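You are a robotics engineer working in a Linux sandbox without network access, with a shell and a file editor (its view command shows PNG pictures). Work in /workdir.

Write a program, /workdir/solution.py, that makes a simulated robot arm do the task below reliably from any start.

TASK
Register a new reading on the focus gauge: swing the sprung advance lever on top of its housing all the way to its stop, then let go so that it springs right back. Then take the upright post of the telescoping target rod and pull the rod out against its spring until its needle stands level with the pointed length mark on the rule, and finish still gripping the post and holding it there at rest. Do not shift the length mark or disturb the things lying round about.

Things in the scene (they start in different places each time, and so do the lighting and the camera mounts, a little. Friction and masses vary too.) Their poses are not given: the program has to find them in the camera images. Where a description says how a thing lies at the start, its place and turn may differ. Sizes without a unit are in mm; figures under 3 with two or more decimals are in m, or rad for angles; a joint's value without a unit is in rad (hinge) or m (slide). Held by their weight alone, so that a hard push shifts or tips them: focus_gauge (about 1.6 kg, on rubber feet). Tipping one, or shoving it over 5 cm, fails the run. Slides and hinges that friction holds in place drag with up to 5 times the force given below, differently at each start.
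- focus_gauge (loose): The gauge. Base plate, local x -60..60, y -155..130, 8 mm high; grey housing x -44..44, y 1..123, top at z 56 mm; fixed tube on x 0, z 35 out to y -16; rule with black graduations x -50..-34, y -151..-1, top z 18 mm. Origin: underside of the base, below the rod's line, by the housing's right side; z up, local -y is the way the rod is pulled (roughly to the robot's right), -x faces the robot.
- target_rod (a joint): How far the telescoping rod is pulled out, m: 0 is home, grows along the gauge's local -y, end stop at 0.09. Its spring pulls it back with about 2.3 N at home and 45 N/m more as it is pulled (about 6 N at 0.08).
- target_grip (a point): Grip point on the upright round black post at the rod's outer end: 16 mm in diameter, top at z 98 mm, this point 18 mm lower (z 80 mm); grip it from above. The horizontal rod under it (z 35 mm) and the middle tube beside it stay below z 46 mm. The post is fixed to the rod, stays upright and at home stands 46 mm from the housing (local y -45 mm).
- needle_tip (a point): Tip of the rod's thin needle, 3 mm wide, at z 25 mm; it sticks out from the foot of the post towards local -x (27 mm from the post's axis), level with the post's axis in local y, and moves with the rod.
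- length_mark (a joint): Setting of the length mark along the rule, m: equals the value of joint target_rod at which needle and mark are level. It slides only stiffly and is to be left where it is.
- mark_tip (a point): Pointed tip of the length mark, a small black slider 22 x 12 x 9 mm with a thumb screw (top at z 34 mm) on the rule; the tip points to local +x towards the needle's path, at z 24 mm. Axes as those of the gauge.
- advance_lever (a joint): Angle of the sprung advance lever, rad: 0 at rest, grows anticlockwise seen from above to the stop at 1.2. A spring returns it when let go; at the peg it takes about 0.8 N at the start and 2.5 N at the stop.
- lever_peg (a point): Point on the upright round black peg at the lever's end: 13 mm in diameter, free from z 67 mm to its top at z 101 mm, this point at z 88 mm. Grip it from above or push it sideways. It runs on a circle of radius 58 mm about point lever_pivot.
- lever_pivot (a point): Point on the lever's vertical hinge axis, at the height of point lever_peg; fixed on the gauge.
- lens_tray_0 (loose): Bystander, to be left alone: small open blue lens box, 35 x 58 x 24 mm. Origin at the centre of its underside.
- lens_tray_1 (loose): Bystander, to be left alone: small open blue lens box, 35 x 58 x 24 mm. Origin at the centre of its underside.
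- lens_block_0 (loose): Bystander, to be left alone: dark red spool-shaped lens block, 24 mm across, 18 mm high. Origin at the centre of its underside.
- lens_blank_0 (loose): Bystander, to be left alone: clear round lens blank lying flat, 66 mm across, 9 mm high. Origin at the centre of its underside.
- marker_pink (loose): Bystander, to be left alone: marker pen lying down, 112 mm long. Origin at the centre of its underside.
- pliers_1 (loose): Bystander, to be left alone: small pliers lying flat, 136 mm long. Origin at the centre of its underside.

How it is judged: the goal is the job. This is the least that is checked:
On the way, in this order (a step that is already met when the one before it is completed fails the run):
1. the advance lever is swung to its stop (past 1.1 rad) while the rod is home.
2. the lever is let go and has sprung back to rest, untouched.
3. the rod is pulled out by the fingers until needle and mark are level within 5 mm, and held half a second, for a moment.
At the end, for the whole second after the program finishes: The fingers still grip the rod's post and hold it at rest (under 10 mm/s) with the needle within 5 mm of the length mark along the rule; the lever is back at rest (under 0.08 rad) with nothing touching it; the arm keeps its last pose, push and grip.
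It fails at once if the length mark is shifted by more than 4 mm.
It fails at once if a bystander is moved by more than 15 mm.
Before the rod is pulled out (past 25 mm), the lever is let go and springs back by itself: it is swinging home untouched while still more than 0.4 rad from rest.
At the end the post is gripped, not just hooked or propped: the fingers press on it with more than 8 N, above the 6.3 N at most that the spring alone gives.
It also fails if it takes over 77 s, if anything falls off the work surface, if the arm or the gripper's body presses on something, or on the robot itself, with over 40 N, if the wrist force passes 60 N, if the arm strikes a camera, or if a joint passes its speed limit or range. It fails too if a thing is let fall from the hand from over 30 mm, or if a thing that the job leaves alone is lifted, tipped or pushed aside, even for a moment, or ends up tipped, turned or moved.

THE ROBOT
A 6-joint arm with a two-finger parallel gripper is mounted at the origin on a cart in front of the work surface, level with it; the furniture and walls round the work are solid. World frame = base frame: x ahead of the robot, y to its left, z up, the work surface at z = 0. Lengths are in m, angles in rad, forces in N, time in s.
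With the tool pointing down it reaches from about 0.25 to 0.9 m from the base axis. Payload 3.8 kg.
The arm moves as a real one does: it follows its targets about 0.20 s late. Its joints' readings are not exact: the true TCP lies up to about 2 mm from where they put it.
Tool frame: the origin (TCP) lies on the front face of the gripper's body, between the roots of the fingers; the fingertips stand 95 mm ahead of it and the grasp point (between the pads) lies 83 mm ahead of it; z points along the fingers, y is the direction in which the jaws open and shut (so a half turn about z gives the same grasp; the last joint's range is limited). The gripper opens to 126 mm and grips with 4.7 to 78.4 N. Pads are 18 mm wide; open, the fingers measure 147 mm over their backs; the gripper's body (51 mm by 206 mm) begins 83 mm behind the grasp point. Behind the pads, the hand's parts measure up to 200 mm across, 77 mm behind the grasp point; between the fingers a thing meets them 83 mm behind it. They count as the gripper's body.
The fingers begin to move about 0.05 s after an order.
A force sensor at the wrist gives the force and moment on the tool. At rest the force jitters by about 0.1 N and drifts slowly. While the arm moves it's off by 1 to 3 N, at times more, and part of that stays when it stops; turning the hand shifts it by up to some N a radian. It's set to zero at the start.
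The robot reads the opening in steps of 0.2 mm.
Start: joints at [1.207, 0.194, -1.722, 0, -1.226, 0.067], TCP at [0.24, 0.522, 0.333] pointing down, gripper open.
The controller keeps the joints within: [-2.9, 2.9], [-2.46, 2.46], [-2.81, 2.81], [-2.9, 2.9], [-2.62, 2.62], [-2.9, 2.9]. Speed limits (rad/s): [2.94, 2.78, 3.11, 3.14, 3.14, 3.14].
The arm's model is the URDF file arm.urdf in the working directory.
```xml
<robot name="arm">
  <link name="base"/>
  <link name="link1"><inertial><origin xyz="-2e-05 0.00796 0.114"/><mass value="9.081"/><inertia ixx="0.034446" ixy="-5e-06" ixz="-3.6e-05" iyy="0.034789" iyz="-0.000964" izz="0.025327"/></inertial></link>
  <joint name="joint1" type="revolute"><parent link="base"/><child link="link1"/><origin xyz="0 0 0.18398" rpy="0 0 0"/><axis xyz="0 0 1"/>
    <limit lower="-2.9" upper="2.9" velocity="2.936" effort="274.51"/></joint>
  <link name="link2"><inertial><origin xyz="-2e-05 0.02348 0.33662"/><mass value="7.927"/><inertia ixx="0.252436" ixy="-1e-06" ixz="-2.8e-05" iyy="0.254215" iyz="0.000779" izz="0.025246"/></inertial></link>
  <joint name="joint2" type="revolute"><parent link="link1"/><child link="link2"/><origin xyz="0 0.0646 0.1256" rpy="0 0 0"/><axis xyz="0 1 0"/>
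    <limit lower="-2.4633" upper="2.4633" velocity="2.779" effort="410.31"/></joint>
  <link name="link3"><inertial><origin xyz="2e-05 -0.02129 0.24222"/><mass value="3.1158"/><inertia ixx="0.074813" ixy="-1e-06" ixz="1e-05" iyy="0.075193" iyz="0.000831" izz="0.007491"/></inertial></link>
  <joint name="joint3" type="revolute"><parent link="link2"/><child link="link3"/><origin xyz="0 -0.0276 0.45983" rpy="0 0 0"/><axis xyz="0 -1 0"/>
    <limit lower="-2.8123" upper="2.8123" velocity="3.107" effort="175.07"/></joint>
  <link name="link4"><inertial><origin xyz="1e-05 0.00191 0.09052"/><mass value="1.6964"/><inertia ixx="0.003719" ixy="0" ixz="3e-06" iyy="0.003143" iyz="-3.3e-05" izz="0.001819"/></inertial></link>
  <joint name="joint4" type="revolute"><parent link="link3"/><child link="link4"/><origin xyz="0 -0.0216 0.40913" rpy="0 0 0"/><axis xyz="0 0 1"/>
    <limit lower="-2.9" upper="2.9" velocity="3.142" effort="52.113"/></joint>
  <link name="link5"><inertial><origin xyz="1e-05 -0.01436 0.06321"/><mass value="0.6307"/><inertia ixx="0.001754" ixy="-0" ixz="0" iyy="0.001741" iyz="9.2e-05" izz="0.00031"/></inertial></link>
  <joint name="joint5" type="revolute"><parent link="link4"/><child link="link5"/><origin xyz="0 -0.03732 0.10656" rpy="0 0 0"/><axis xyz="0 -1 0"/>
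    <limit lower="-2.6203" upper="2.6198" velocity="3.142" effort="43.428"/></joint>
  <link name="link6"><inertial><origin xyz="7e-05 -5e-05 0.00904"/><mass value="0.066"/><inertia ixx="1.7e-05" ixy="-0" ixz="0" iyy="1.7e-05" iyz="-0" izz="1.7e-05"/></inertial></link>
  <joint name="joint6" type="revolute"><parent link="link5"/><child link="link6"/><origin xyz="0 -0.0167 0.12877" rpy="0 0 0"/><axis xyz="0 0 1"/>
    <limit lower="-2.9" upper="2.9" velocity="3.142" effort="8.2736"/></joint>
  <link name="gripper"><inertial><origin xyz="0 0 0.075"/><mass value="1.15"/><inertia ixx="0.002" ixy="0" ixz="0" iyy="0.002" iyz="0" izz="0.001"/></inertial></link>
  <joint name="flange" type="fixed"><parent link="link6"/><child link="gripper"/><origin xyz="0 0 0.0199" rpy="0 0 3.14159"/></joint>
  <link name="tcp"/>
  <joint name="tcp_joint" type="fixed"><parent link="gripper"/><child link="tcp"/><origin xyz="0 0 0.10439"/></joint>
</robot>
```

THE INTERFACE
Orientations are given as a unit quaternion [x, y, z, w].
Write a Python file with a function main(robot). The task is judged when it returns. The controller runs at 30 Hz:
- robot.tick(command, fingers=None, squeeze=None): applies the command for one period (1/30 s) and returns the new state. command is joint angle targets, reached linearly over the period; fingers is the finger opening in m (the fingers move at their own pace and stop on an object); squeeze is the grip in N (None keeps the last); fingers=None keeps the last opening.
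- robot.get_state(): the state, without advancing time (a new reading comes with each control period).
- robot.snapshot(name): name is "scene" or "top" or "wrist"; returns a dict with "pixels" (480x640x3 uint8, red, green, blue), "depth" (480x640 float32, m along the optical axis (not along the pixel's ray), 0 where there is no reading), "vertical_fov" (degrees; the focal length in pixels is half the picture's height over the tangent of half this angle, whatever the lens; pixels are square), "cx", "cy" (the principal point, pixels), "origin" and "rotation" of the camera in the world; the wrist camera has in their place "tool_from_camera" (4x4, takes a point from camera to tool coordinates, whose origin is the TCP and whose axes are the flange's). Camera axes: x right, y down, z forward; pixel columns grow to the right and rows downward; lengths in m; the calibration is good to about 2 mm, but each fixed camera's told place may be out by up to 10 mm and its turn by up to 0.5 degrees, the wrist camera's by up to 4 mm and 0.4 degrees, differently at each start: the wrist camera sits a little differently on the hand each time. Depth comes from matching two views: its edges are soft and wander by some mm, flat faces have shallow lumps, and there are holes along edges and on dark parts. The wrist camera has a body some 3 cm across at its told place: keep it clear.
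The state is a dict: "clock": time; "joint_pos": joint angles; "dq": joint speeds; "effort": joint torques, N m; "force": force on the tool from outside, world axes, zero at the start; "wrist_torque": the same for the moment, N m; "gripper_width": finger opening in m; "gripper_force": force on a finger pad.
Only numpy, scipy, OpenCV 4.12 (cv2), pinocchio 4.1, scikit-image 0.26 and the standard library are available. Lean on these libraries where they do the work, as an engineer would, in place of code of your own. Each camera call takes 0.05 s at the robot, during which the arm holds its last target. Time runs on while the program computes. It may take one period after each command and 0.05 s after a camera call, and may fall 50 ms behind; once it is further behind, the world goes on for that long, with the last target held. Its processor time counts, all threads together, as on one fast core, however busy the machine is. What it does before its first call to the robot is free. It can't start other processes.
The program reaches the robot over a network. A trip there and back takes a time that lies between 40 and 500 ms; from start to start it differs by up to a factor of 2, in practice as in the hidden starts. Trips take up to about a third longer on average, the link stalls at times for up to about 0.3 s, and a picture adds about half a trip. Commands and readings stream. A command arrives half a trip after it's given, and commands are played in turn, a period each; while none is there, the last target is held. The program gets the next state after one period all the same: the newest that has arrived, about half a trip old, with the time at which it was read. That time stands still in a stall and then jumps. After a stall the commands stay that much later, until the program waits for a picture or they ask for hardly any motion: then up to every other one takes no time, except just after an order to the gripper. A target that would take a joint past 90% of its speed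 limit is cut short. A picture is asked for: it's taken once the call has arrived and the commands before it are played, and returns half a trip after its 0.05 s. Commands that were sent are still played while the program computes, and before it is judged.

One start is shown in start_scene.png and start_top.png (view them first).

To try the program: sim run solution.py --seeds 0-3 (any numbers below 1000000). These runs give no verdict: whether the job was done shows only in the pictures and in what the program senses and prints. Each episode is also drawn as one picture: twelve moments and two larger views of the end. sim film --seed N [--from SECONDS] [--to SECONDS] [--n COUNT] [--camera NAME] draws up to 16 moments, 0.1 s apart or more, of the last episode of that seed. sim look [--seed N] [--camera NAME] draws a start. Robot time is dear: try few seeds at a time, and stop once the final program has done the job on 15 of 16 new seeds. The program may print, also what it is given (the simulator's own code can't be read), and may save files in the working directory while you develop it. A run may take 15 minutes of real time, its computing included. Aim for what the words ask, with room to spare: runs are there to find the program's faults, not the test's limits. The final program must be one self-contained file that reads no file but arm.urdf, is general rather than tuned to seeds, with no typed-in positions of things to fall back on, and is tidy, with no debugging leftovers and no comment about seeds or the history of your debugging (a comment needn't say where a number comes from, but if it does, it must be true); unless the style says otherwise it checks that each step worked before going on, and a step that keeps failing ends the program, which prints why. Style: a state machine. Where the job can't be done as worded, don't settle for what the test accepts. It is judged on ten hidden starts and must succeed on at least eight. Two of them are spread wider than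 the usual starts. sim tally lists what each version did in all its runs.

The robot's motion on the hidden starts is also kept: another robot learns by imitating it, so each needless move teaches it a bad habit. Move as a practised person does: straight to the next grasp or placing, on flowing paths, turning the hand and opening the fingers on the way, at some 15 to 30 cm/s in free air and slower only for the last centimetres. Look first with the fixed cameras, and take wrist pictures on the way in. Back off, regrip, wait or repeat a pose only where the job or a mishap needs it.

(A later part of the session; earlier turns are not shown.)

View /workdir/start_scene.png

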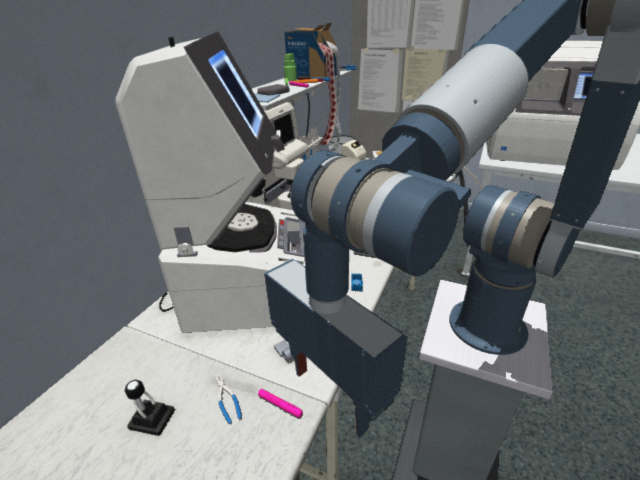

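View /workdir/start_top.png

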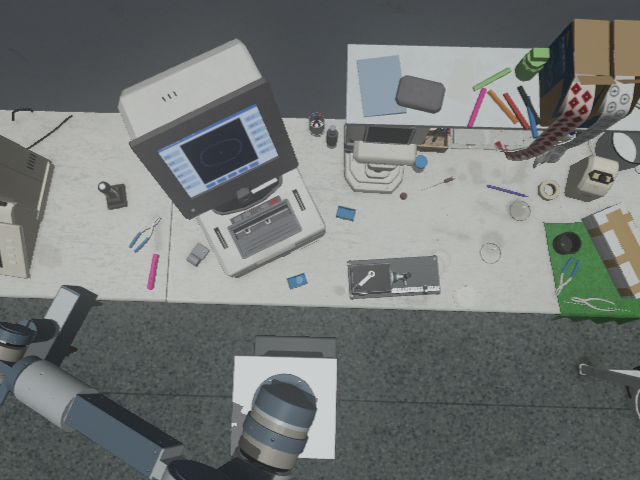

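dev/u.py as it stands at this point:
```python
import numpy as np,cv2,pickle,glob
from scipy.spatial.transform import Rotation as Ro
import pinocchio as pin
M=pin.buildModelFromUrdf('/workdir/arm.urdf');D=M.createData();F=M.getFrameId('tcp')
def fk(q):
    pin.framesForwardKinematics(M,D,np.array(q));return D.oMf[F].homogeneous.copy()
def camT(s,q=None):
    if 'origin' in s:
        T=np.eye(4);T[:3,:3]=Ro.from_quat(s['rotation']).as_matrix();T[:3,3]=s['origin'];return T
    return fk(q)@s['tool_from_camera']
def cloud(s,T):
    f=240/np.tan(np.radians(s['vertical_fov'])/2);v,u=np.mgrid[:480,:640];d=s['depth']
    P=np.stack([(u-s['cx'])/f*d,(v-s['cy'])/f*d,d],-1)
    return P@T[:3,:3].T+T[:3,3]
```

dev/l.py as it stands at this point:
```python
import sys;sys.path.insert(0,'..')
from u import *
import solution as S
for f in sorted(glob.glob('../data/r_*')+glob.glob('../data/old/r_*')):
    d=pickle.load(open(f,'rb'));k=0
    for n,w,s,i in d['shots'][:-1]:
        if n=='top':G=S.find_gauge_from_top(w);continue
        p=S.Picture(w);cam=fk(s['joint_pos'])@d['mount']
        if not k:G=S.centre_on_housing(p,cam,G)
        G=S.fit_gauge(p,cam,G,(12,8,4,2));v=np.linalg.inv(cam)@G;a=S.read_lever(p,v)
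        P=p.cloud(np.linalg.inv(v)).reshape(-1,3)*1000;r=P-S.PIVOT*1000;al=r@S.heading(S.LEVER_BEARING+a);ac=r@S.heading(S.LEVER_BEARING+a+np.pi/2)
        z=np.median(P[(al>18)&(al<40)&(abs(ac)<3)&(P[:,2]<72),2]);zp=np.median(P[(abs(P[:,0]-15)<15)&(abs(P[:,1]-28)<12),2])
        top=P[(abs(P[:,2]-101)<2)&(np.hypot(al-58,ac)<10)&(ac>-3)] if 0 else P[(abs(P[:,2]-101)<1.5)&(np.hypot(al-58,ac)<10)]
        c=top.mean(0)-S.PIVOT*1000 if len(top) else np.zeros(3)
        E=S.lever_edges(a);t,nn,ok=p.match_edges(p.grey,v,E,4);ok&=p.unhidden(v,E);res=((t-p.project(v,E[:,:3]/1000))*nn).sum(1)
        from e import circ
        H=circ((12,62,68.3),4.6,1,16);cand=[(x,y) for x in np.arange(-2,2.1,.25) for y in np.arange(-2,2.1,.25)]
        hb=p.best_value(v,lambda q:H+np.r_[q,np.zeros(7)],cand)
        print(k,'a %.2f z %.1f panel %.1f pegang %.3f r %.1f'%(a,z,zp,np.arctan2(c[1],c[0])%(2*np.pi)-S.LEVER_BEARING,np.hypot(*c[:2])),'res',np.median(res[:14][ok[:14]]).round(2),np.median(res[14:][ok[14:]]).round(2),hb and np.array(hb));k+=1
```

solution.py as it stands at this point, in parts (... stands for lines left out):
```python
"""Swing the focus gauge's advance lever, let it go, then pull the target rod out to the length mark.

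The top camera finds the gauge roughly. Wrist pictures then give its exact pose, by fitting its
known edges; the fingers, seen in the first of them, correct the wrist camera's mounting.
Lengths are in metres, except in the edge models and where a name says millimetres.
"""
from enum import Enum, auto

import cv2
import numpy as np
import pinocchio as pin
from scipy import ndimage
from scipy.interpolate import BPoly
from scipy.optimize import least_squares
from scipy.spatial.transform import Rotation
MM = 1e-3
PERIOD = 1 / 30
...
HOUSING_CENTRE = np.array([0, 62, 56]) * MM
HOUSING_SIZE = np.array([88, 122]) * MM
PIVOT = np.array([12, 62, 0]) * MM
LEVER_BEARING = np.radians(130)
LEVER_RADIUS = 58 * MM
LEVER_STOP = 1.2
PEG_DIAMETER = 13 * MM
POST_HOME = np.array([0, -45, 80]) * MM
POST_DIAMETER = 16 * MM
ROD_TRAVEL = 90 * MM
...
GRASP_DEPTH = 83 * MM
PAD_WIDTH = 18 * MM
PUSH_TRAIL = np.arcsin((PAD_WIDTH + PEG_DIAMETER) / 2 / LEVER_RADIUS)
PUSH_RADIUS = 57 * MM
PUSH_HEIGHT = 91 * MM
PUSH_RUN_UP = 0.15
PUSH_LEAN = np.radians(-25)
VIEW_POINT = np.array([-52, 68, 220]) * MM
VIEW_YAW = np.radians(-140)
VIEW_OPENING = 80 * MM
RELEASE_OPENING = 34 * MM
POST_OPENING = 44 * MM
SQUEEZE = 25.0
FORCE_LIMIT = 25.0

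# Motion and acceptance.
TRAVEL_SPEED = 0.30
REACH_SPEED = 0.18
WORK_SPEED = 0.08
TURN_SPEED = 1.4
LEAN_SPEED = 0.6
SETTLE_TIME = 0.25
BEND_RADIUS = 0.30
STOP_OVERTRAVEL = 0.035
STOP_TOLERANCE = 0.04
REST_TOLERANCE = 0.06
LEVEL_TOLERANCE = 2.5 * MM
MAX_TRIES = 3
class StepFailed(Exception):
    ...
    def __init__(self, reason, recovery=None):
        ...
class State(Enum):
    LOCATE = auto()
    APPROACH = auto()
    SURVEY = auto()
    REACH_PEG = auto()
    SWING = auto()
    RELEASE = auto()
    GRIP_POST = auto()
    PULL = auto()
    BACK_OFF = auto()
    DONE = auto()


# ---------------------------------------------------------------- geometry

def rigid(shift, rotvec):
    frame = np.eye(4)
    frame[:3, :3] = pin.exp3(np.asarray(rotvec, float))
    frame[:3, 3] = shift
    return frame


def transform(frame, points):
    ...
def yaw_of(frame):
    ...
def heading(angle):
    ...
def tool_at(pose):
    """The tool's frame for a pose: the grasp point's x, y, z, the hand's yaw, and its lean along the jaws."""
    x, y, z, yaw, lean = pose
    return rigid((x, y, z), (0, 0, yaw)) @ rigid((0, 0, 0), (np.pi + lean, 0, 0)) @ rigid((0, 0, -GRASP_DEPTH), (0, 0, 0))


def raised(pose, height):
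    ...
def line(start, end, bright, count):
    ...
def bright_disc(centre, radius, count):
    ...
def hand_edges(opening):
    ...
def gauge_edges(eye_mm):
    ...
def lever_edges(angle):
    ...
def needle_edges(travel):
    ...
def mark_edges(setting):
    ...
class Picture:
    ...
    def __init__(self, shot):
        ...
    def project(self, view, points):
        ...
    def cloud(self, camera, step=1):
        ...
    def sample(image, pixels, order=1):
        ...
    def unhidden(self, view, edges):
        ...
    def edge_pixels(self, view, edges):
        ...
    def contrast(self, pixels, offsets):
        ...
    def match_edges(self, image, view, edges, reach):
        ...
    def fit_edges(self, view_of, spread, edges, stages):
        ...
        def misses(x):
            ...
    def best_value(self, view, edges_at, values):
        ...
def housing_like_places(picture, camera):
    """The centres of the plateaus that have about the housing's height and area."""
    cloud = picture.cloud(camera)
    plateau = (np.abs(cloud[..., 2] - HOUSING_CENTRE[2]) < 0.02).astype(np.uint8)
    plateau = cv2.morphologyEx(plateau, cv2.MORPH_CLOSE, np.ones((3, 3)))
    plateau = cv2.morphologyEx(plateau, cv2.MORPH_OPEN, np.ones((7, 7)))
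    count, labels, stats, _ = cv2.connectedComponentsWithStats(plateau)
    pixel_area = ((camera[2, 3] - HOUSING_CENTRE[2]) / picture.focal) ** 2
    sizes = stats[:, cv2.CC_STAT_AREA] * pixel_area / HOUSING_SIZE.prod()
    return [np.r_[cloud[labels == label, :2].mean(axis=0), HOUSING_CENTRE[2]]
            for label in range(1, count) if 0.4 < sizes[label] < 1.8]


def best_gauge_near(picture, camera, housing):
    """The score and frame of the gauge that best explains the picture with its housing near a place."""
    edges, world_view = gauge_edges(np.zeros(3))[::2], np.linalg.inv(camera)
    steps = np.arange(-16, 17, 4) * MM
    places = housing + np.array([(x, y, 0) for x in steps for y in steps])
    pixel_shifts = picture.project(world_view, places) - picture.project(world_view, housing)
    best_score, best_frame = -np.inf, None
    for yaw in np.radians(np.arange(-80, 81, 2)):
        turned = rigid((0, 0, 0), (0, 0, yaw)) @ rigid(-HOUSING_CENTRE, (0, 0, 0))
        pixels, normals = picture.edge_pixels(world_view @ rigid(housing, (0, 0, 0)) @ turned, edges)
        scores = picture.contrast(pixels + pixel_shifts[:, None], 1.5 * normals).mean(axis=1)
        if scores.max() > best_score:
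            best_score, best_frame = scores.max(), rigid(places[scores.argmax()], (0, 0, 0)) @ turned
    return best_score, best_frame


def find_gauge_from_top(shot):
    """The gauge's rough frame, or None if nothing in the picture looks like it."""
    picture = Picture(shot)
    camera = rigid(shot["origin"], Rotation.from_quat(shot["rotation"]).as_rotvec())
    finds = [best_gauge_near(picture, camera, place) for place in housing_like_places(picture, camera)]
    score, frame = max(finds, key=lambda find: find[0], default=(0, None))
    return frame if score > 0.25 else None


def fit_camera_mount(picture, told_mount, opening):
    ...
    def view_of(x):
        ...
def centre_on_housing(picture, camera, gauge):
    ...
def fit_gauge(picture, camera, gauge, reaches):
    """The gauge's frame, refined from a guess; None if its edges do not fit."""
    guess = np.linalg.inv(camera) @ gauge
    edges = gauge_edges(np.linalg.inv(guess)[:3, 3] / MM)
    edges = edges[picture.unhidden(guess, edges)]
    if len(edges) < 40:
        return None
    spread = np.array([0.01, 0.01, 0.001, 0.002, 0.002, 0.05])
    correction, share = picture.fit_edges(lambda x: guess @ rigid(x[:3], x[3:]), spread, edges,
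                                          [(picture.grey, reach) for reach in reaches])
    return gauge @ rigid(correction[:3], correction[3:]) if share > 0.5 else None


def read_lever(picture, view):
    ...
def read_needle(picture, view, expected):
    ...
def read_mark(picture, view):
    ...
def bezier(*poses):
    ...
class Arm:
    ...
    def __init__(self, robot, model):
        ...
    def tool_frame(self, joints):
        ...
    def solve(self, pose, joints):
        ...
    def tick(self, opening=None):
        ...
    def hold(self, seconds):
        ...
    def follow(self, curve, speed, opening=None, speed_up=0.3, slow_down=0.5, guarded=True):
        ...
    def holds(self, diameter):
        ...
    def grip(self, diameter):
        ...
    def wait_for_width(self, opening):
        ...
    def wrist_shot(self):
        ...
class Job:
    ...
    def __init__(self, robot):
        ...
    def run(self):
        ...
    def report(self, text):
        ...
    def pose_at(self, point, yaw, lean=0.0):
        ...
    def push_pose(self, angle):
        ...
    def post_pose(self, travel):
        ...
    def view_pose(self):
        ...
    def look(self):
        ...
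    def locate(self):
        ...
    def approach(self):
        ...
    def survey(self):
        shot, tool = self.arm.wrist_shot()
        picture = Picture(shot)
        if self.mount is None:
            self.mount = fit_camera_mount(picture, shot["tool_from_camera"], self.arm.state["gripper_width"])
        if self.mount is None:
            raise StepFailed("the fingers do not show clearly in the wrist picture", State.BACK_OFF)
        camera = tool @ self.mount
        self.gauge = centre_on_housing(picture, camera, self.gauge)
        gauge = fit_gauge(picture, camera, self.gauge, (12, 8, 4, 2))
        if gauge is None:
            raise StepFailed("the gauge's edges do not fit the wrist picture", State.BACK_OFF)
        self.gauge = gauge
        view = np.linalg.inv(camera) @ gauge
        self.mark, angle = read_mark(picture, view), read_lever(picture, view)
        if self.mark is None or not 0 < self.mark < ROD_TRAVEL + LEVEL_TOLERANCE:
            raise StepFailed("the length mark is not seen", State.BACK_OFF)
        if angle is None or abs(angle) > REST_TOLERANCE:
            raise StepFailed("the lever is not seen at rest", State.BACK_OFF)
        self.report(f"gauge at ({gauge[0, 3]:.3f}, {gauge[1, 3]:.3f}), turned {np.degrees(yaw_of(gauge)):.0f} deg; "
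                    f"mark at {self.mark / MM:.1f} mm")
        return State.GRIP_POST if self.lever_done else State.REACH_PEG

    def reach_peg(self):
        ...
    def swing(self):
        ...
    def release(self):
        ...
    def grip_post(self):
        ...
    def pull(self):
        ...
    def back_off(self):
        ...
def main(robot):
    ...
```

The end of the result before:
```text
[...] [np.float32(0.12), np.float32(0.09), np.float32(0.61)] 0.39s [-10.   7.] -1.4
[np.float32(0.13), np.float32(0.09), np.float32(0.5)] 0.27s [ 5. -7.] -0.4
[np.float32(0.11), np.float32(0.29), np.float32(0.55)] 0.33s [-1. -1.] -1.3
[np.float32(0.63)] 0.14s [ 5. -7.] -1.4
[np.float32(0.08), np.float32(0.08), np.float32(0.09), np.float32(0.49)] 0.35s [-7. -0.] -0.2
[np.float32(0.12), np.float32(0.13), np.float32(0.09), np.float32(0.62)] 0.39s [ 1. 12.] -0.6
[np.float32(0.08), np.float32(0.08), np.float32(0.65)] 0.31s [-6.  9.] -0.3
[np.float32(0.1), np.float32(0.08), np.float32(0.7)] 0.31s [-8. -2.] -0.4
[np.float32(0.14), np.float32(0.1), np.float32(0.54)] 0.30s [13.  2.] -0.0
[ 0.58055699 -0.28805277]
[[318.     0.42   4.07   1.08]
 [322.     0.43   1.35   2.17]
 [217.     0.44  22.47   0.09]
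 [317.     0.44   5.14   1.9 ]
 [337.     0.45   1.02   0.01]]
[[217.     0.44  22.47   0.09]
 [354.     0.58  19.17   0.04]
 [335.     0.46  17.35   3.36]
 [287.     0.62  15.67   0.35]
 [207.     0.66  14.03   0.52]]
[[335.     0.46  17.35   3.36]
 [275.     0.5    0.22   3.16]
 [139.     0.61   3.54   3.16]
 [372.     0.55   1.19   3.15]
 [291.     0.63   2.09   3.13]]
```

```bash
cd /workdir; python3 - <<'E'
s=open('solution.py').read()
def rep(a,b):
    global s
    assert a in s,a
    s=s.replace(a,b)
rep("score > 0.25 else","score > 0.3 else")
rep('''have about the housing's height and area."""''','''lie within reach and have about the housing's height and area."""''')
rep('''    plateau = (np.abs(cloud[..., 2] - HOUSING_CENTRE[2]) < 0.02).astype(np.uint8)
''','''    within_reach = np.hypot(cloud[..., 0], cloud[..., 1]) < ARM_REACH
    plateau = (within_reach & (np.abs(cloud[..., 2] - HOUSING_CENTRE[2]) < 0.02)).astype(np.uint8)
''')
rep("TRAVEL_SPEED = 0.30\n","ARM_REACH = 0.9\nTRAVEL_SPEED = 0.30\n")
rep("np.arange(-80, 81, 2)","np.arange(-60, 61, 2)")
open('solution.py','w').write(s)
E
cd dev; cat > st2.py <<'E'
import sys;sys.path.insert(0,'..')
from u import *
import solution as S
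np.set_printoptions(suppress=True,precision=2,linewidth=150);rs=np.random.RandomState(1)
sh=[];fe=S.Picture.fit_edges
def wrap(*a):
    r=fe(*a);sh.append(r[1]);return r
S.Picture.fit_edges=wrap
for f in sorted(glob.glob('../data/r_*')+glob.glob('../data/old/r_*')):
    d=pickle.load(open(f,'rb'));G0=S.find_gauge_from_top(d['shots'][0][1]);n,w,s,_=d['shots'][1];tool=fk(s['joint_pos']);rows=[];sh.clear();fails=0
    for k in range(16):
        w2=dict(w);G=G0;told=w['tool_from_camera']
        if k:
            G=G0@S.rigid(np.r_[rs.uniform(-.018,.018,2),0],(0,0,rs.uniform(-.07,.07)));u=rs.randn(3);told=d['mount']@S.rigid(u/np.linalg.norm(u)*.0055,rs.randn(3)*.004)
            if k%2:w2['pixels']=np.clip(w['pixels']*.55+rs.randn(480,640,3)*2.5,0,255).astype('u1')
        p=S.Picture(w2);m=S.fit_camera_mount(p,told,s['gripper_width'])
        if m is None:fails+=1;print('mount fail');continue
        cam=tool@m;G=S.fit_gauge(p,cam,S.centre_on_housing(p,cam,G),(12,8,4,2))
        if G is None:fails+=1;print('gauge fail');continue
        v=np.linalg.inv(cam)@G;rows.append(np.r_[S.transform(G,S.PIVOT+[0,0,.06])*1000,S.yaw_of(G)*100,(S.read_mark(p,v) or 9)*1000,(S.read_lever(p,v) if S.read_lever(p,v) is not None else 9)*100])
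    rows=np.array(rows);o=[]
    G=G0
    for i,(n,w,s,_) in enumerate(d['shots'][1:]):
        p=S.Picture(w);cam=fk(s['joint_pos'])@d['mount'];G=S.fit_gauge(p,cam,G if i else S.centre_on_housing(p,cam,G),(8,4,2));v=np.linalg.inv(cam)@G;o.append((round(sh[-1],2),S.read_lever(p,v) and round(float(S.read_lever(p,v)),2)))
    print(fails,abs(rows-rows[0]).max(0),'shares',round(min(sh[0:32:2]),2),round(min(sh[1:32:2]),2),np.array(o,dtype=float).T.tolist())
E
python3 st2.py
```

```text
0 [0.58 1.08 0.45 0.54 0.12 0.  ] shares 0.93 0.95 [[0.95, 0.96, 0.97, 0.86], [0.0, 1.14, -0.01, nan]]
gauge fail
gauge fail
gauge fail
gauge fail
4 [0.27 0.59 0.45 0.4  0.02 1.  ] shares 0.89 0.23 [[0.93, 0.97, 0.96, 0.96, 0.96], [-0.01, 1.13, 1.21, -0.01, nan]]
0 [0.35 0.27 0.28 0.28 0.03 0.  ] shares 0.98 0.96 [[0.96, 0.99, 1.0, 0.97], [-0.01, 1.18, -0.01, nan]]
gauge fail
1 [1.31 0.84 0.84 0.55 0.4  1.  ] shares 0.83 0.28 [[0.93, 0.98, 1.0, 0.97], [-0.01, 1.17, -0.02, nan]]
0 [0.43 0.55 0.53 0.34 0.28 0.  ] shares 0.97 0.93 [[0.93, 1.0, 0.99, 0.94], [0.0, 1.2, -0.01, nan]]
gauge fail
1 [0.71 0.97 0.38 0.62 0.25 1.  ] shares 0.91 0.24 [[0.95, 0.95, 1.0, 0.96], [0.0, 1.19, -0.02, nan]]
0 [0.44 0.5  0.32 0.45 0.27 1.  ] shares 1.0 0.98 [[0.98, 0.96, 1.0, 0.95], [0.0, 1.2, -0.02, nan]]
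0 [0.76 0.87 0.66 0.6  0.22 0.  ] shares 0.84 0.8 [[0.82, 0.99, 0.99, 0.77], [0.0, 1.2, -0.02, nan]]
0 [0.27 0.95 0.32 0.82 0.07 1.  ] shares 0.89 0.95 [[0.96, 1.0, 0.98, 0.88], [0.0, 1.2, -0.01, nan]]
gauge fail
1 [0.5  0.42 0.43 0.6  0.18 0.  ] shares 0.93 0.3 [[0.93, 0.99, 1.0, 0.96], [-0.01, 1.2, -0.01, nan]]
```

```bash
cd /workdir; sed -i 's/(12, 8, 4, 2)/(26, 16, 8, 4, 2)/; s/if share > 0.5 else/if share > 0.6 else/' solution.py; cd dev; sed -i 's/(12,8,4,2)/(26,16,8,4,2)/; s/range(16)/range(30)/; s/0:32:2/0:60:2/; s/1:32:2/1:60:2/' st2.py s.py; python3 st2.py
cat > st3.py <<'E'
import sys;sys.path.insert(0,'..')
from u import *
import solution as S
def sc(p,v,fn,vals,wd):
    E=np.array([fn(x) for x in vals]);vis=p.unhidden(v,E);s=(p.contrast(*p.edge_pixels(v,E))*vis).sum(1)/np.maximum(vis.sum(1),E.shape[1]/2);k=s.argmax()
    return '%.2f/%.2f'%(s[k],s[abs(vals-vals[k])>wd].max())
for f in sorted(glob.glob('../data/r_*')+glob.glob('../data/old/r_*')):
    d=pickle.load(open(f,'rb'));G=S.find_gauge_from_top(d['shots'][0][1]);o=[]
    for i,(n,w,s,_) in enumerate(d['shots'][1:]):
        p=S.Picture(w);cam=fk(s['joint_pos'])@d['mount'];G=S.fit_gauge(p,cam,G if i else S.centre_on_housing(p,cam,G),(26,16,8,4,2));v=np.linalg.inv(cam)@G
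        if i==0:mk=S.read_mark(p,v);o.append('M'+sc(p,v,S.mark_edges,mk+np.arange(-6,6,.25)/1000,.002))
        if i<len(d['shots'])-2:o.append('L'+sc(p,v,S.lever_edges,np.arange(-.2,1.4,.01),.08))
        else:o+=['N'+sc(p,v,S.needle_edges,mk+np.arange(-15,15,.25)/1000,.002),'M'+sc(p,v,S.mark_edges,mk+np.arange(-6,6,.25)/1000,.002)]
    print(*o)
E
python3 st3.py
```

```text
0 [0.58 1.08 0.45 0.61 0.12 0.  ] shares 0.93 0.95 [[0.95, 0.96, 0.97, 0.86], [0.0, 1.14, -0.01, nan]]
0 [0.51 1.07 0.5  0.45 0.05 1.  ] shares 0.89 0.91 [[0.93, 0.97, 0.96, 0.96, 0.96], [-0.01, 1.13, 1.21, -0.01, nan]]
0 [0.59 0.39 0.5  0.29 0.03 0.  ] shares 0.98 0.95 [[0.96, 0.99, 1.0, 0.97], [-0.01, 1.18, -0.01, nan]]
0 [0.59 0.98 0.79 0.77 0.24 0.  ] shares 0.88 0.92 [[0.93, 0.98, 1.0, 0.97], [-0.01, 1.17, -0.02, nan]]
0 [0.42 0.84 0.6  0.43 0.27 0.  ] shares 0.97 0.93 [[0.93, 1.0, 0.99, 0.94], [0.0, 1.2, -0.01, nan]]
0 [0.77 0.85 0.4  0.7  0.04 1.  ] shares 0.91 0.95 [[0.95, 0.95, 1.0, 0.96], [0.0, 1.19, -0.02, nan]]
0 [0.58 0.74 0.62 0.6  0.27 1.  ] shares 0.97 0.98 [[0.98, 0.96, 1.0, 0.95], [0.0, 1.2, -0.02, nan]]
0 [1.16 0.98 1.12 0.72 0.22 1.  ] shares 0.83 0.79 [[0.82, 0.99, 0.99, 0.77], [0.0, 1.2, -0.02, nan]]
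0 [0.59 0.81 0.41 0.6  0.07 1.  ] shares 0.89 0.95 [[0.96, 1.0, 0.98, 0.88], [0.0, 1.2, -0.01, nan]]
0 [0.37 0.68 0.55 0.28 0.15 0.  ] shares 0.93 0.92 [[0.93, 0.99, 1.0, 0.96], [-0.01, 1.2, -0.01, nan]]
M0.72/0.45 L0.89/0.08 L0.87/0.03 L0.88/0.08 N0.44/0.09 M0.45/0.32
M0.77/0.44 L0.89/0.20 L0.87/0.09 L0.85/0.08 L0.87/0.07 N0.60/0.15 M0.52/0.30
M0.68/0.45 L0.93/0.18 L0.88/0.06 L0.89/0.17 N0.69/0.10 M0.60/0.36
M0.71/0.45 L0.88/0.20 L0.84/0.09 L0.87/0.15 N0.69/0.21 M0.61/0.36
M0.62/0.54 L0.92/0.21 L0.91/0.04 L0.90/0.09 N0.47/0.15 M0.57/0.40
M0.75/0.43 L0.89/0.22 L0.87/0.12 L0.88/0.12 N0.61/0.06 M0.60/0.36
M0.65/0.44 L0.91/0.19 L0.89/0.14 L0.90/0.25 N0.46/0.27 M0.41/0.26
M0.66/0.47 L0.91/0.23 L0.92/0.01 L0.90/0.14 N0.46/0.18 M0.60/0.40
M0.72/0.45 L0.92/0.32 L0.94/0.04 L0.92/0.18 N0.65/0.19 M0.61/0.37
M0.74/0.46 L0.92/0.20 L0.91/0.05 L0.86/0.09 N0.55/0.04 M0.55/0.42
```

```bash
cd /workdir; python3 - <<'E'
s=open('solution.py').read()
a='''    return rigid((x, y, z), (0, 0, yaw)) @ rigid((0, 0, 0), (np.pi + lean, 0, 0)) @ rigid((0, 0, -GRASP_DEPTH), (0, 0, 0))
'''
assert a in s
s=s.replace(a,'''    return rigid((x, y, z), (0, 0, yaw)) @ rigid(rotvec=(np.pi + lean, 0, 0)) @ rigid((0, 0, -GRASP_DEPTH))
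''').replace("def rigid(shift, rotvec):","def rigid(shift=(0, 0, 0), rotvec=(0, 0, 0)):").replace("rigid((0, 0, 0), (0, 0, yaw))","rigid(rotvec=(0, 0, yaw))").replace(", (0, 0, 0))",")")
s=s.replace("Lengths are in metres, except in the edge models and where a name says millimetres.","Lengths are in metres, except in the edge models, which are in millimetres.")
open('solution.py','w').write(s)
open('dev/faults.py','w').write(s+'''
class J(Job):
    n=0
    def swing(s):
        global STOP_OVERTRAVEL
        STOP_OVERTRAVEL=-.1
        return super().swing()
    def grip_post(s):
        s.n+=1
        if s.n==1:s.gauge=s.gauge@rigid((0,.025,0))
        else:s.mark-=.006
        return super().grip_post()
def main(robot):J(robot).run()
''')
E
sim run dev/faults.py --seeds 173; cat solution.py
```

```text
seed 173: ran (25.01 s, 0.19 s of it while the program computed)
  peaks (forces smoothed over 0.04 s; joint_speed as a share of its limit): {'wrist_N': 10.53, 'joint_speed': 0.33}
  printed:
      5.1 s  gauge at (0.508, -0.344), turned 11 deg; mark at 48.3 mm
      9.3 s  lever at 1.07 rad, wrist force 3.7 N
     10.4 s  lever at 1.21 rad, wrist force 11.1 N
     11.2 s  lever back at -0.02 rad
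     14.8 s  GRIP_POST failed: the fingers missed the post
     18.2 s  gauge at (0.507, -0.343), turned 11 deg; mark at 48.8 mm
     22.1 s  needle at 43.0 mm, -5.2 mm from the mark; grip 25 N, wrist force 8.2 N
     23.1 s  needle at 48.3 mm, -0.2 mm from the mark; grip 25 N, wrist force 8.9 N
     23.6 s  done
seed 173 drawn, picture: /workdir/pics/film_16_173.png
1 run
"""Swing the focus gauge's advance lever, let it go, then pull the target rod out to the length mark.

The top camera finds the gauge roughly. Wrist pictures then give its exact pose, by fitting its
known edges; the fingers, seen in the first of them, correct the wrist camera's mounting.
Lengths are in metres, except in the edge models, which are in millimetres.
"""
from enum import Enum, auto

import cv2
import numpy as np
import pinocchio as pin
from scipy import ndimage
from scipy.interpolate import BPoly
from scipy.optimize import least_squares
from scipy.spatial.transform import Rotation

MM = 1e-3
PERIOD = 1 / 30

# The gauge, in its own frame. The pivot and the lever's bearing were measured in wrist pictures.
HOUSING_CENTRE = np.array([0, 62, 56]) * MM
HOUSING_SIZE = np.array([88, 122]) * MM
PIVOT = np.array([12, 62, 0]) * MM
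LEVER_BEARING = np.radians(130)
LEVER_RADIUS = 58 * MM
LEVER_STOP = 1.2
PEG_DIAMETER = 13 * MM
POST_HOME = np.array([0, -45, 80]) * MM
POST_DIAMETER = 16 * MM
ROD_TRAVEL = 90 * MM

# The hand. It pushes the peg with the side of its closed fingers, which trail the peg on its circle.
GRASP_DEPTH = 83 * MM
PAD_WIDTH = 18 * MM
PUSH_TRAIL = np.arcsin((PAD_WIDTH + PEG_DIAMETER) / 2 / LEVER_RADIUS)
PUSH_RADIUS = 57 * MM
PUSH_HEIGHT = 91 * MM
PUSH_RUN_UP = 0.15
PUSH_LEAN = np.radians(-25)
VIEW_POINT = np.array([-52, 68, 220]) * MM
VIEW_YAW = np.radians(-140)
VIEW_OPENING = 80 * MM
RELEASE_OPENING = 34 * MM
POST_OPENING = 44 * MM
SQUEEZE = 25.0
FORCE_LIMIT = 25.0

# Motion and acceptance.
ARM_REACH = 0.9
TRAVEL_SPEED = 0.30
REACH_SPEED = 0.18
WORK_SPEED = 0.08
TURN_SPEED = 1.4
LEAN_SPEED = 0.6
SETTLE_TIME = 0.25
BEND_RADIUS = 0.30
STOP_OVERTRAVEL = 0.035
STOP_TOLERANCE = 0.04
REST_TOLERANCE = 0.06
LEVEL_TOLERANCE = 2.5 * MM
MAX_TRIES = 3


class StepFailed(Exception):
    """A step did not work; `recovery` is the state to go on with, or None to give up."""

    def __init__(self, reason, recovery=None):
        super().__init__(reason)
        self.recovery = recovery


class State(Enum):
    LOCATE = auto()
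    APPROACH = auto()
    SURVEY = auto()
    REACH_PEG = auto()
    SWING = auto()
    RELEASE = auto()
    GRIP_POST = auto()
    PULL = auto()
    BACK_OFF = auto()
    DONE = auto()


# ---------------------------------------------------------------- geometry

def rigid(shift=(0, 0, 0), rotvec=(0, 0, 0)):
    frame = np.eye(4)
    frame[:3, :3] = pin.exp3(np.asarray(rotvec, float))
    frame[:3, 3] = shift
    return frame


def transform(frame, points):
    return points @ frame[:3, :3].T + frame[:3, 3]


def yaw_of(frame):
    return np.arctan2(frame[1, 0], frame[0, 0])


def heading(angle):
    return np.array([np.cos(angle), np.sin(angle), 0.0])


def tool_at(pose):
    """The tool's frame for a pose: the grasp point's x, y, z, the hand's yaw, and its lean along the jaws."""
    x, y, z, yaw, lean = pose
    return rigid((x, y, z), (0, 0, yaw)) @ rigid(rotvec=(np.pi + lean, 0, 0)) @ rigid((0, 0, -GRASP_DEPTH))


def raised(pose, height):
    return pose + [0, 0, height, 0, 0]


# ---------------------------------------------------------------- edge models
# A model has one row for each sample of an edge: its place in millimetres, the edge's direction,
# and the direction towards the edge's brighter side.

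def line(start, end, bright, count):
    along = np.subtract(end, start) / np.linalg.norm(np.subtract(end, start))
    return np.hstack([np.linspace(start, end, count), np.tile(np.r_[along, bright], (count, 1))])


def bright_disc(centre, radius, count):
    angles = np.linspace(0, 2 * np.pi, count, endpoint=False)
    cos, sin, zero = np.cos(angles), np.sin(angles), np.zeros(count)
    outward = np.c_[cos, sin, zero]
    return np.c_[centre + radius * outward, -sin, cos, zero, -outward]


def hand_edges(opening):
    """The outline of fingers and gripper body in the tool frame, as measured in wrist pictures."""
    edges = [line((24.8, -18, -8), (24.8, 18, -8), (0, 0, 1), 12)]
    for side in (-1, 1):
        pad = side * opening / MM / 2
        edges += [
            line((8.5, pad + side * 3.6, 95), (8.5, pad + side * 6.4, 95), (0, 0, 1), 6),
            line((8.5, pad + side * 8.2, 90), (8.5, pad + side * 10.0, 62), (0, side, 0), 12),
            line((13.7, pad + side * 11.5, 38), (13.7, pad + side * 12.6, 20), (0, side, 0), 10),
            line((-6.3, pad - side * 0.3, 88), (-6.3, pad - side * 0.3, 50), (0, -side, 0), 12),
        ]
    return np.vstack(edges)


def gauge_edges(eye_mm):
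    """Base plate, rule and the housing's black top panel, as outlined from the given eye point."""
    near_z = 1.5 if eye_mm[0] < -60 else 7.5
    end_z = 1.5 if eye_mm[1] < -155 else 7.5
    return np.vstack([
        line((60, -135, 7.5), (60, -5, 7.5), (1, 0, 0), 20),
        line((-60, -135, near_z), (-60, 105, near_z), (-1, 0, 0), 25),
        line((-25, -155, end_z), (45, -155, end_z), (0, -1, 0), 15),
        line((-34.2, -145, 18), (-34.2, -6, 18), (-1, 0, 0), 25),
        line((-50, -145, 18), (-50, -6, 18), (1, 0, 0), 25),
        line((-47, -1, 18), (-37, -1, 18), (0, -1, 0), 6),
        line((-40, 10, 56.5), (-40, 114, 56.5), (-1, 0, 0), 20),
        line((-35, 5, 56.5), (35, 5, 56.5), (0, -1, 0), 20),
        line((0, 119.3, 56.5), (35, 119.3, 56.5), (0, 1, 0), 10),
    ])


def lever_edges(angle):
    """The outline of the lever's white arm, seen from ahead: its far top edge and its near lower one."""
    along, across = heading(LEVER_BEARING + angle), heading(LEVER_BEARING + angle + np.pi / 2)
    edges = []
    for side, height in ((-1, 65.5), (1, 62.5)):
        root = np.r_[PIVOT[:2] / MM, height] + 6 * side * across
        edges.append(line(root + 14 * along, root + 46 * along, -side * across, 14))
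    return np.vstack(edges)


def needle_edges(travel):
    """Both sides of the white needle."""
    y = (POST_HOME[1] - travel) / MM
    return np.vstack([line((-14, y + 1.5 * side, 26.5), (-25, y + 1.5 * side, 26.5), (0, -side, 0), 8)
                      for side in (-1, 1)])


def mark_edges(setting):
    """The bright thumb screw on the black length mark."""
    return bright_disc(np.array([-48, (POST_HOME[1] - setting) / MM, 34]), 4.5, 20)


# ---------------------------------------------------------------- perception

class Picture:
    """One camera picture, its depth holes filled. A `view` takes points from a model's frame to the camera's."""

    def __init__(self, shot):
        nearest = ndimage.distance_transform_edt(shot["depth"] == 0, return_distances=False, return_indices=True)
        self.depth = shot["depth"][tuple(nearest)]
        self.grey = cv2.GaussianBlur(shot["pixels"].astype(np.float32).mean(axis=2), (0, 0), 0.7)
        self.focal = self.depth.shape[0] / 2 / np.tan(np.radians(shot["vertical_fov"]) / 2)
        self.centre = np.array([shot["cx"], shot["cy"]])

    def project(self, view, points):
        seen = transform(view, points)
        return seen[..., :2] / seen[..., 2:] * self.focal + self.centre

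    def cloud(self, camera, step=1):
        """The point that each pixel sees, given the camera's frame."""
        rows, cols = np.mgrid[:self.depth.shape[0]:step, :self.depth.shape[1]:step]
        rays = np.dstack([(np.dstack([cols, rows]) - self.centre) / self.focal, np.ones(rows.shape)])
        return transform(camera, rays * self.depth[::step, ::step, None])

    @staticmethod
    def sample(image, pixels, order=1):
        return ndimage.map_coordinates(image, [pixels[..., 1], pixels[..., 0]], order=order, cval=np.nan)

    def unhidden(self, view, edges):
        """Which samples lie within the picture with nothing in front of them."""
        points = edges[..., :3] * MM
        depth = self.sample(self.depth, self.project(view, points), order=0)
        return depth > transform(view, points)[..., 2] - 0.015

    def edge_pixels(self, view, edges):
        """Where the samples should appear, and the picture's direction to their brighter side."""
        points = edges[..., :3] * MM
        pixels = self.project(view, points)
        along = self.project(view, points + edges[..., 3:6] * MM) - pixels
        bright = self.project(view, points + edges[..., 6:] * MM) - pixels
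        normals = along[..., ::-1] * [-1, 1] / np.linalg.norm(along, axis=-1, keepdims=True)
        return pixels, normals * np.sign((normals * bright).sum(axis=-1, keepdims=True))

    def contrast(self, pixels, offsets):
        """How much brighter the picture is ahead of each pixel than behind it, from -1 to 1."""
        bright, dark = (self.sample(self.grey, pixels + side * offsets) for side in (1, -1))
        return np.tanh(3 * np.nan_to_num((bright - dark) / (bright + dark + 20)))

    def match_edges(self, image, view, edges, reach):
        """For each sample, the strongest step of the right sense within `reach` pixels across it."""
        pixels, normals = self.edge_pixels(view, edges)
        offsets = np.arange(-reach - 1, reach + 1.1, 0.25)
        profiles = self.sample(image, pixels[:, None] + offsets[:, None] * normals[:, None])
        steps = np.nan_to_num(profiles[:, 8:] - profiles[:, :-8])
        rows, best = np.arange(len(edges)), steps.argmax(axis=1)
        peak = steps[rows, best]
        weights = np.clip(steps - 0.6 * peak[:, None], 0, None)
        weights *= np.abs(np.arange(steps.shape[1]) - best[:, None]) <= 6
        shift = weights @ offsets[4:-4] / (weights.sum(axis=1) + 1e-9)
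        found = (peak > 0.15 * (profiles[rows, best + 4] + 10)) & (np.abs(shift) < reach - 0.3)
        return pixels + shift[:, None] * normals, normals, found

    def fit_edges(self, view_of, spread, edges, stages):
        """Fit the six corrections that `view_of` turns into a view, each expected within `spread`.

        `stages` lists pairs of image and reach, coarse to fine. Returns the corrections and the
        share of the samples that lie on an edge in the end.
        """
        def misses(x):
            return ((self.project(view_of(x), edges[:, :3] * MM) - targets) * normals).sum(axis=1)[found]

        correction = np.zeros(6)
        for image, reach in stages:
            targets, normals, found = self.match_edges(image, view_of(correction), edges, reach)
            for _ in range(2):
                weights = 1 / np.hypot(1, 3 * misses(correction) / reach)
                correction = least_squares(lambda x: np.r_[weights * misses(x), x / spread], correction,
                                           x_scale=spread, max_nfev=3).x
        return correction, np.sum(np.abs(misses(correction)) < 1.0) / len(edges)

    def best_value(self, view, edges_at, values):
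        """The value at which a moving part's edges show best, or None if they show at none."""
        edges = np.array([edges_at(value) for value in values])
        visible = self.unhidden(view, edges)
        scores = (self.contrast(*self.edge_pixels(view, edges)) * visible).sum(axis=1)
        scores /= np.maximum(visible.sum(axis=1), edges.shape[1] / 2)
        return values[scores.argmax()] if scores.max() > 0.2 else None


def housing_like_places(picture, camera):
    """The centres of the plateaus that lie within reach and have about the housing's height and area."""
    cloud = picture.cloud(camera)
    within_reach = np.hypot(cloud[..., 0], cloud[..., 1]) < ARM_REACH
    plateau = (within_reach & (np.abs(cloud[..., 2] - HOUSING_CENTRE[2]) < 0.02)).astype(np.uint8)
    plateau = cv2.morphologyEx(plateau, cv2.MORPH_CLOSE, np.ones((3, 3)))
    plateau = cv2.morphologyEx(plateau, cv2.MORPH_OPEN, np.ones((7, 7)))
    count, labels, stats, _ = cv2.connectedComponentsWithStats(plateau)
    pixel_area = ((camera[2, 3] - HOUSING_CENTRE[2]) / picture.focal) ** 2
    sizes = stats[:, cv2.CC_STAT_AREA] * pixel_area / HOUSING_SIZE.prod()
    return [np.r_[cloud[labels == label, :2].mean(axis=0), HOUSING_CENTRE[2]]
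            for label in range(1, count) if 0.4 < sizes[label] < 1.8]


def best_gauge_near(picture, camera, housing):
    """The score and frame of the gauge that best explains the picture with its housing near a place."""
    edges, world_view = gauge_edges(np.zeros(3))[::2], np.linalg.inv(camera)
    steps = np.arange(-16, 17, 4) * MM
    places = housing + np.array([(x, y, 0) for x in steps for y in steps])
    pixel_shifts = picture.project(world_view, places) - picture.project(world_view, housing)
    best_score, best_frame = -np.inf, None
    for yaw in np.radians(np.arange(-60, 61, 2)):
        turned = rigid(rotvec=(0, 0, yaw)) @ rigid(-HOUSING_CENTRE)
        pixels, normals = picture.edge_pixels(world_view @ rigid(housing) @ turned, edges)
        scores = picture.contrast(pixels + pixel_shifts[:, None], 1.5 * normals).mean(axis=1)
        if scores.max() > best_score:
            best_score, best_frame = scores.max(), rigid(places[scores.argmax()]) @ turned
    return best_score, best_frame


def find_gauge_from_top(shot):
    """The gauge's rough frame, or None if nothing in the picture looks like it."""
    picture = Picture(shot)
    camera = rigid(shot["origin"], Rotation.from_quat(shot["rotation"]).as_rotvec())
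    finds = [best_gauge_near(picture, camera, place) for place in housing_like_places(picture, camera)]
    score, frame = max(finds, key=lambda find: find[0], default=(0, None))
    return frame if score > 0.3 else None


def fit_camera_mount(picture, told_mount, opening):
    """The wrist camera's frame in the tool's, from where the fingers appear; None if they do not fit."""
    def view_of(x):
        return np.linalg.inv(told_mount @ rigid(x[:3], x[3:]))

    beyond_fingers = (picture.depth > 0.225).astype(np.float32)
    silhouette = 255 * cv2.GaussianBlur(beyond_fingers, (0, 0), 2)
    stages = [(silhouette, 24), (silhouette, 10), (picture.grey, 6), (picture.grey, 3), (picture.grey, 2)]
    correction, share = picture.fit_edges(view_of, np.repeat([0.0025, 0.004], 3), hand_edges(opening), stages)
    return np.linalg.inv(view_of(correction)) if share > 0.4 else None


def centre_on_housing(picture, camera, gauge):
    """Slide the gauge's frame until its housing covers most of the points seen at that height."""
    points = picture.cloud(np.linalg.inv(gauge) @ camera, step=3).reshape(-1, 3) - HOUSING_CENTRE
    points = points[(np.abs(points) < [0.09, 0.11, 0.006]).all(axis=1)]
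    shifts = np.arange(-40, 41) * MM
    slide = np.zeros(3)
    for axis in (0, 1):
        covered = (np.abs(points[:, axis, None] - shifts) < HOUSING_SIZE[axis] / 2).sum(axis=0)
        slide[axis] = shifts[covered >= 0.995 * covered.max()].mean()
    return gauge @ rigid(slide)


def fit_gauge(picture, camera, gauge, reaches):
    """The gauge's frame, refined from a guess; None if its edges do not fit."""
    guess = np.linalg.inv(camera) @ gauge
    edges = gauge_edges(np.linalg.inv(guess)[:3, 3] / MM)
    edges = edges[picture.unhidden(guess, edges)]
    if len(edges) < 40:
        return None
    spread = np.array([0.01, 0.01, 0.001, 0.002, 0.002, 0.05])
    correction, share = picture.fit_edges(lambda x: guess @ rigid(x[:3], x[3:]), spread, edges,
                                          [(picture.grey, reach) for reach in reaches])
    return gauge @ rigid(correction[:3], correction[3:]) if share > 0.6 else None


def read_lever(picture, view):
    return picture.best_value(view, lever_edges, np.arange(-0.2, LEVER_STOP + 0.2, 0.01))


def read_needle(picture, view, expected):
    return picture.best_value(view, needle_edges, expected + np.arange(-15, 15, 0.25) * MM)


def read_mark(picture, view):
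    """The mark's setting: roughly from what stands above the rule, then from its thumb screw."""
    points = picture.cloud(np.linalg.inv(view), step=2).reshape(-1, 3)
    above_rule = (np.abs(points - np.array([-43, -90, 30]) * MM) < np.array([9, 62, 6]) * MM).all(axis=1)
    if above_rule.sum() < 10:
        return None
    rough = POST_HOME[1] - np.median(points[above_rule, 1])
    return picture.best_value(view, mark_edges, rough + np.arange(-6, 6, 0.25) * MM)


# ---------------------------------------------------------------- motion

def bezier(*poses):
    return BPoly(np.array(poses)[:, None], [0, 1])


class Arm:
    """Moves the hand through poses (see `tool_at`) and works the fingers."""

    def __init__(self, robot, model):
        self.robot = robot
        self.model, self.data = model, model.createData()
        self.tcp = model.getFrameId("tcp")
        self.state = robot.get_state()
        self.joints = np.array(self.state["joint_pos"])
        tool = self.tool_frame(self.joints)
        self.pose = np.r_[transform(tool, np.array([0, 0, GRASP_DEPTH])), yaw_of(tool), 0]

    def tool_frame(self, joints):
        pin.framesForwardKinematics(self.model, self.data, np.asarray(joints))
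        return self.data.oMf[self.tcp].homogeneous

    def solve(self, pose, joints):
        goal = pin.SE3(tool_at(pose))
        for _ in range(20):
            error = pin.log6(pin.SE3(self.tool_frame(joints)).actInv(goal)).vector
            if np.abs(error).max() < 1e-6 and (np.abs(joints) < self.model.upperPositionLimit - 0.02).all():
                return joints
            jacobian = pin.computeFrameJacobian(self.model, self.data, joints, self.tcp)
            joints = joints + np.linalg.solve(jacobian, error)
        raise StepFailed("the path leaves the arm's reach")

    def tick(self, opening=None):
        self.state = self.robot.tick(self.joints, opening, SQUEEZE)

    def hold(self, seconds):
        for _ in range(round(seconds / PERIOD)):
            self.tick()

    def follow(self, curve, speed, opening=None, speed_up=0.3, slow_down=0.5, guarded=True):
        """Run along curve(0..1) at `speed`, easing in and out; stop if the hand meets something."""
        knots = np.linspace(0, 1, 60)
        steps = np.diff([curve(knot) for knot in knots], axis=0)
        pace = np.linalg.norm(steps / [speed, speed, speed, TURN_SPEED, LEAN_SPEED], axis=1)
        times = np.r_[0, np.cumsum(pace + 1e-9)]
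        duration = max(times[-1] + (speed_up + slow_down) / 2, 0.4)
        clock = np.arange(PERIOD / 2, duration, PERIOD)
        ease = np.clip([clock / speed_up, (duration - clock) / slow_down], 0, 1)
        progress = np.cumsum((np.sin(ease * np.pi / 2) ** 2).prod(axis=0))
        for knot in np.interp(progress / progress[-1] * times[-1], times, knots):
            pose = curve(knot)
            self.pose, self.joints = pose, self.solve(pose, self.joints)
            self.tick(opening)
            force = np.linalg.norm(self.state["force"])
            if guarded and force > FORCE_LIMIT:
                raise StepFailed(f"the hand met something with {force:.0f} N", State.BACK_OFF)

    def holds(self, diameter):
        return abs(self.state["gripper_width"] - diameter) < 3 * MM and self.state["gripper_force"] > 3

    def grip(self, diameter):
        """Close the fingers; True once they press on something of the given size."""
        self.hold(0.15)
        for _ in range(round(2.5 / PERIOD)):
            self.tick(0.0)
            if self.holds(diameter):
                return True
        return False

    def wait_for_width(self, opening):
        """Order the empty fingers to a width; True once they stand there."""
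        for _ in range(round(2.5 / PERIOD)):
            self.tick(opening)
            if abs(self.state["gripper_width"] - opening) < 2 * MM:
                return True
        return False

    def wrist_shot(self):
        """A wrist picture, taken once the arm has caught up, and the tool's frame at that moment."""
        self.hold(SETTLE_TIME)
        shot = self.robot.snapshot("wrist")
        self.state = self.robot.get_state()
        for _ in range(round(0.5 / PERIOD)):
            if np.abs(self.state["dq"]).max() < 0.02:
                break
            self.tick()
        return shot, self.tool_frame(self.state["joint_pos"])


# ---------------------------------------------------------------- the job

class Job:
    """The state machine: each state's method checks its own result and returns the next state."""

    def __init__(self, robot):
        model = pin.buildModelFromUrdf("arm.urdf")
        self.robot = robot
        self.arm = Arm(robot, model)
        self.gauge = None
        self.mount = None
        self.mark = None
        self.lever_done = False

    def run(self):
        steps = {State.LOCATE: self.locate, State.APPROACH: self.approach, State.SURVEY: self.survey,
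                 State.REACH_PEG: self.reach_peg, State.SWING: self.swing, State.RELEASE: self.release,
                 State.GRIP_POST: self.grip_post, State.PULL: self.pull, State.BACK_OFF: self.back_off}
        failures = dict.fromkeys(State, 0)
        state = State.LOCATE
        while state is not State.DONE:
            try:
                state = steps[state]()
            except StepFailed as failure:
                failures[state] += 1
                self.report(f"{state.name} failed: {failure}")
                if failure.recovery is None or state is State.APPROACH or failures[state] >= MAX_TRIES:
                    self.report("giving up")
                    return
                state = failure.recovery
        self.report("done")

    def report(self, text):
        print(f"{self.arm.state['clock']:5.1f} s  {text}")

    # Poses of the hand.

    def pose_at(self, point, yaw, lean=0.0):
        return np.r_[transform(self.gauge, point), yaw_of(self.gauge) + yaw, lean]

    def push_pose(self, angle):
        """Behind the peg with the jaws along the radius, so that it passes between them once they open.

        The hand starts out leaning in over the gauge, which keeps the gripper's body clear of the
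        machine beside it, and comes upright by the stop.
        """
        bearing = LEVER_BEARING + angle - PUSH_TRAIL
        point = PIVOT + PUSH_RADIUS * heading(bearing) + [0, 0, PUSH_HEIGHT]
        lean = np.interp(angle, (-PUSH_RUN_UP, LEVER_STOP), (PUSH_LEAN, 0))
        return self.pose_at(point, bearing - 1.5 * np.pi, lean)

    def post_pose(self, travel):
        """On the post with the jaws across the rod, so that the camera sees needle and mark."""
        return self.pose_at(POST_HOME - [0, travel, 0], -np.pi / 2)

    def view_pose(self):
        return self.pose_at(VIEW_POINT, VIEW_YAW)

    def look(self):
        """Take a wrist picture and update the gauge's frame; returns the picture and the gauge's view."""
        for _ in range(2):
            shot, tool = self.arm.wrist_shot()
            picture, camera = Picture(shot), tool @ self.mount
            gauge = fit_gauge(picture, camera, self.gauge, (8, 4, 2))
            if gauge is not None:
                self.gauge = gauge
                return picture, np.linalg.inv(camera) @ gauge
        raise StepFailed("the gauge is not where it was", State.BACK_OFF)

    # States.

    def locate(self):
        self.gauge = find_gauge_from_top(self.robot.snapshot("top"))
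        if self.gauge is None:
            raise StepFailed("the top camera does not show the gauge", State.LOCATE)
        return State.APPROACH

    def approach(self):
        """Sweep over to the gauge, bending towards the arm's base to pass the machines on the bench."""
        start, goal = self.arm.pose, self.view_pose()
        bearing = (np.arctan2(start[1], start[0]) + np.arctan2(goal[1], goal[0])) / 2
        bend = np.r_[BEND_RADIUS * heading(bearing)[:2], start[2], (start[3:] + goal[3:]) / 2]
        self.arm.follow(bezier(start, bend, goal), TRAVEL_SPEED, VIEW_OPENING, speed_up=0.5, slow_down=0.7)
        return State.SURVEY

    def survey(self):
        shot, tool = self.arm.wrist_shot()
        picture = Picture(shot)
        if self.mount is None:
            self.mount = fit_camera_mount(picture, shot["tool_from_camera"], self.arm.state["gripper_width"])
        if self.mount is None:
            raise StepFailed("the fingers do not show clearly in the wrist picture", State.BACK_OFF)
        camera = tool @ self.mount
        self.gauge = centre_on_housing(picture, camera, self.gauge)
        gauge = fit_gauge(picture, camera, self.gauge, (26, 16, 8, 4, 2))
        if gauge is None:
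            raise StepFailed("the gauge's edges do not fit the wrist picture", State.BACK_OFF)
        self.gauge = gauge
        view = np.linalg.inv(camera) @ gauge
        self.mark, angle = read_mark(picture, view), read_lever(picture, view)
        if self.mark is None or not 0 < self.mark < ROD_TRAVEL + LEVEL_TOLERANCE:
            raise StepFailed("the length mark is not seen", State.BACK_OFF)
        if angle is None or abs(angle) > REST_TOLERANCE:
            raise StepFailed("the lever is not seen at rest", State.BACK_OFF)
        self.report(f"gauge at ({gauge[0, 3]:.3f}, {gauge[1, 3]:.3f}), turned {np.degrees(yaw_of(gauge)):.0f} deg; "
                    f"mark at {self.mark / MM:.1f} mm")
        return State.GRIP_POST if self.lever_done else State.REACH_PEG

    def reach_peg(self):
        """Come down just behind the peg, closing the fingers on the way."""
        goal = self.push_pose(-PUSH_RUN_UP)
        path = bezier(self.arm.pose, raised(goal, 0.08), raised(goal, 0.05), goal)
        self.arm.follow(path, REACH_SPEED, opening=0.0)
        if not self.arm.wait_for_width(0.0):
            raise StepFailed("the fingers do not close", State.BACK_OFF)
        return State.SWING

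    def swing(self):
        """Push the peg round to the stop; push on if the lever is not yet seen there."""
        start, end = -PUSH_RUN_UP, LEVER_STOP + STOP_OVERTRAVEL
        for _ in range(MAX_TRIES):
            offset = self.arm.pose - self.push_pose(start)
            self.arm.follow(lambda s: self.push_pose(start + s * (end - start)) + offset, WORK_SPEED)
            angle = read_lever(*self.look())
            if angle is None or angle < LEVER_STOP - PUSH_TRAIL:
                raise StepFailed("the peg slipped off the fingers", State.BACK_OFF)
            self.report(f"lever at {angle:.2f} rad, wrist force {np.linalg.norm(self.arm.state['force']):.1f} N")
            if angle > LEVER_STOP - STOP_TOLERANCE:
                return State.RELEASE
            start, end = end, end + LEVER_STOP - angle
        raise StepFailed("the lever does not reach its stop", State.BACK_OFF)

    def release(self):
        self.arm.tick(RELEASE_OPENING)
        self.arm.hold(0.2)
        angle = read_lever(*self.look())
        if angle is None or abs(angle) > REST_TOLERANCE:
            raise StepFailed("the lever has not sprung back to rest", State.RELEASE)
        self.report(f"lever back at {angle:.2f} rad")
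        self.lever_done = True
        return State.GRIP_POST

    def grip_post(self):
        """Glide off the housing and along the rod's line until the post stands between the pads."""
        start, goal = self.arm.pose, self.post_pose(0)
        lead_in = raised(self.post_pose(-0.065), 0.012), self.post_pose(-0.04)
        self.arm.follow(bezier(start, *lead_in, goal), REACH_SPEED, POST_OPENING, slow_down=0.6)
        if not self.arm.grip(POST_DIAMETER):
            raise StepFailed("the fingers missed the post", State.BACK_OFF)
        return State.PULL

    def pull(self):
        """Draw the rod out to the mark; trim until needle and mark are seen level."""
        shortfall = self.mark
        for _ in range(MAX_TRIES):
            goal = self.arm.pose - np.r_[shortfall * self.gauge[:3, 1], 0, 0]
            self.arm.follow(bezier(self.arm.pose, goal), WORK_SPEED)
            picture, view = self.look()
            needle, mark = read_needle(picture, view, self.mark), read_mark(picture, view)
            if needle is None or not self.arm.holds(POST_DIAMETER):
                raise StepFailed("the post was lost", State.BACK_OFF)
            shortfall = (self.mark if mark is None else mark) - needle
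            self.report(f"needle at {needle / MM:.1f} mm, {-shortfall / MM:+.1f} mm from the mark; "
                        f"grip {self.arm.state['gripper_force']:.0f} N, "
                        f"wrist force {np.linalg.norm(self.arm.state['force']):.1f} N")
            if abs(shortfall) < LEVEL_TOLERANCE:
                self.arm.hold(0.5)
                return State.DONE
        raise StepFailed("the needle does not settle level with the mark")

    def back_off(self):
        """After a mishap: let go, rise clear of the gauge and return to the viewing pose."""
        if not self.arm.wait_for_width(max(self.arm.state["gripper_width"], RELEASE_OPENING)):
            raise StepFailed("the fingers do not open")
        goal = self.view_pose()
        above = raised(self.arm.pose, goal[2] - self.arm.pose[2])
        self.arm.follow(bezier(self.arm.pose, above, above, goal), REACH_SPEED, guarded=False)
        if not self.arm.wait_for_width(VIEW_OPENING):
            raise StepFailed("the fingers do not open")
        return State.SURVEY


def main(robot):
    Job(robot).run()
```

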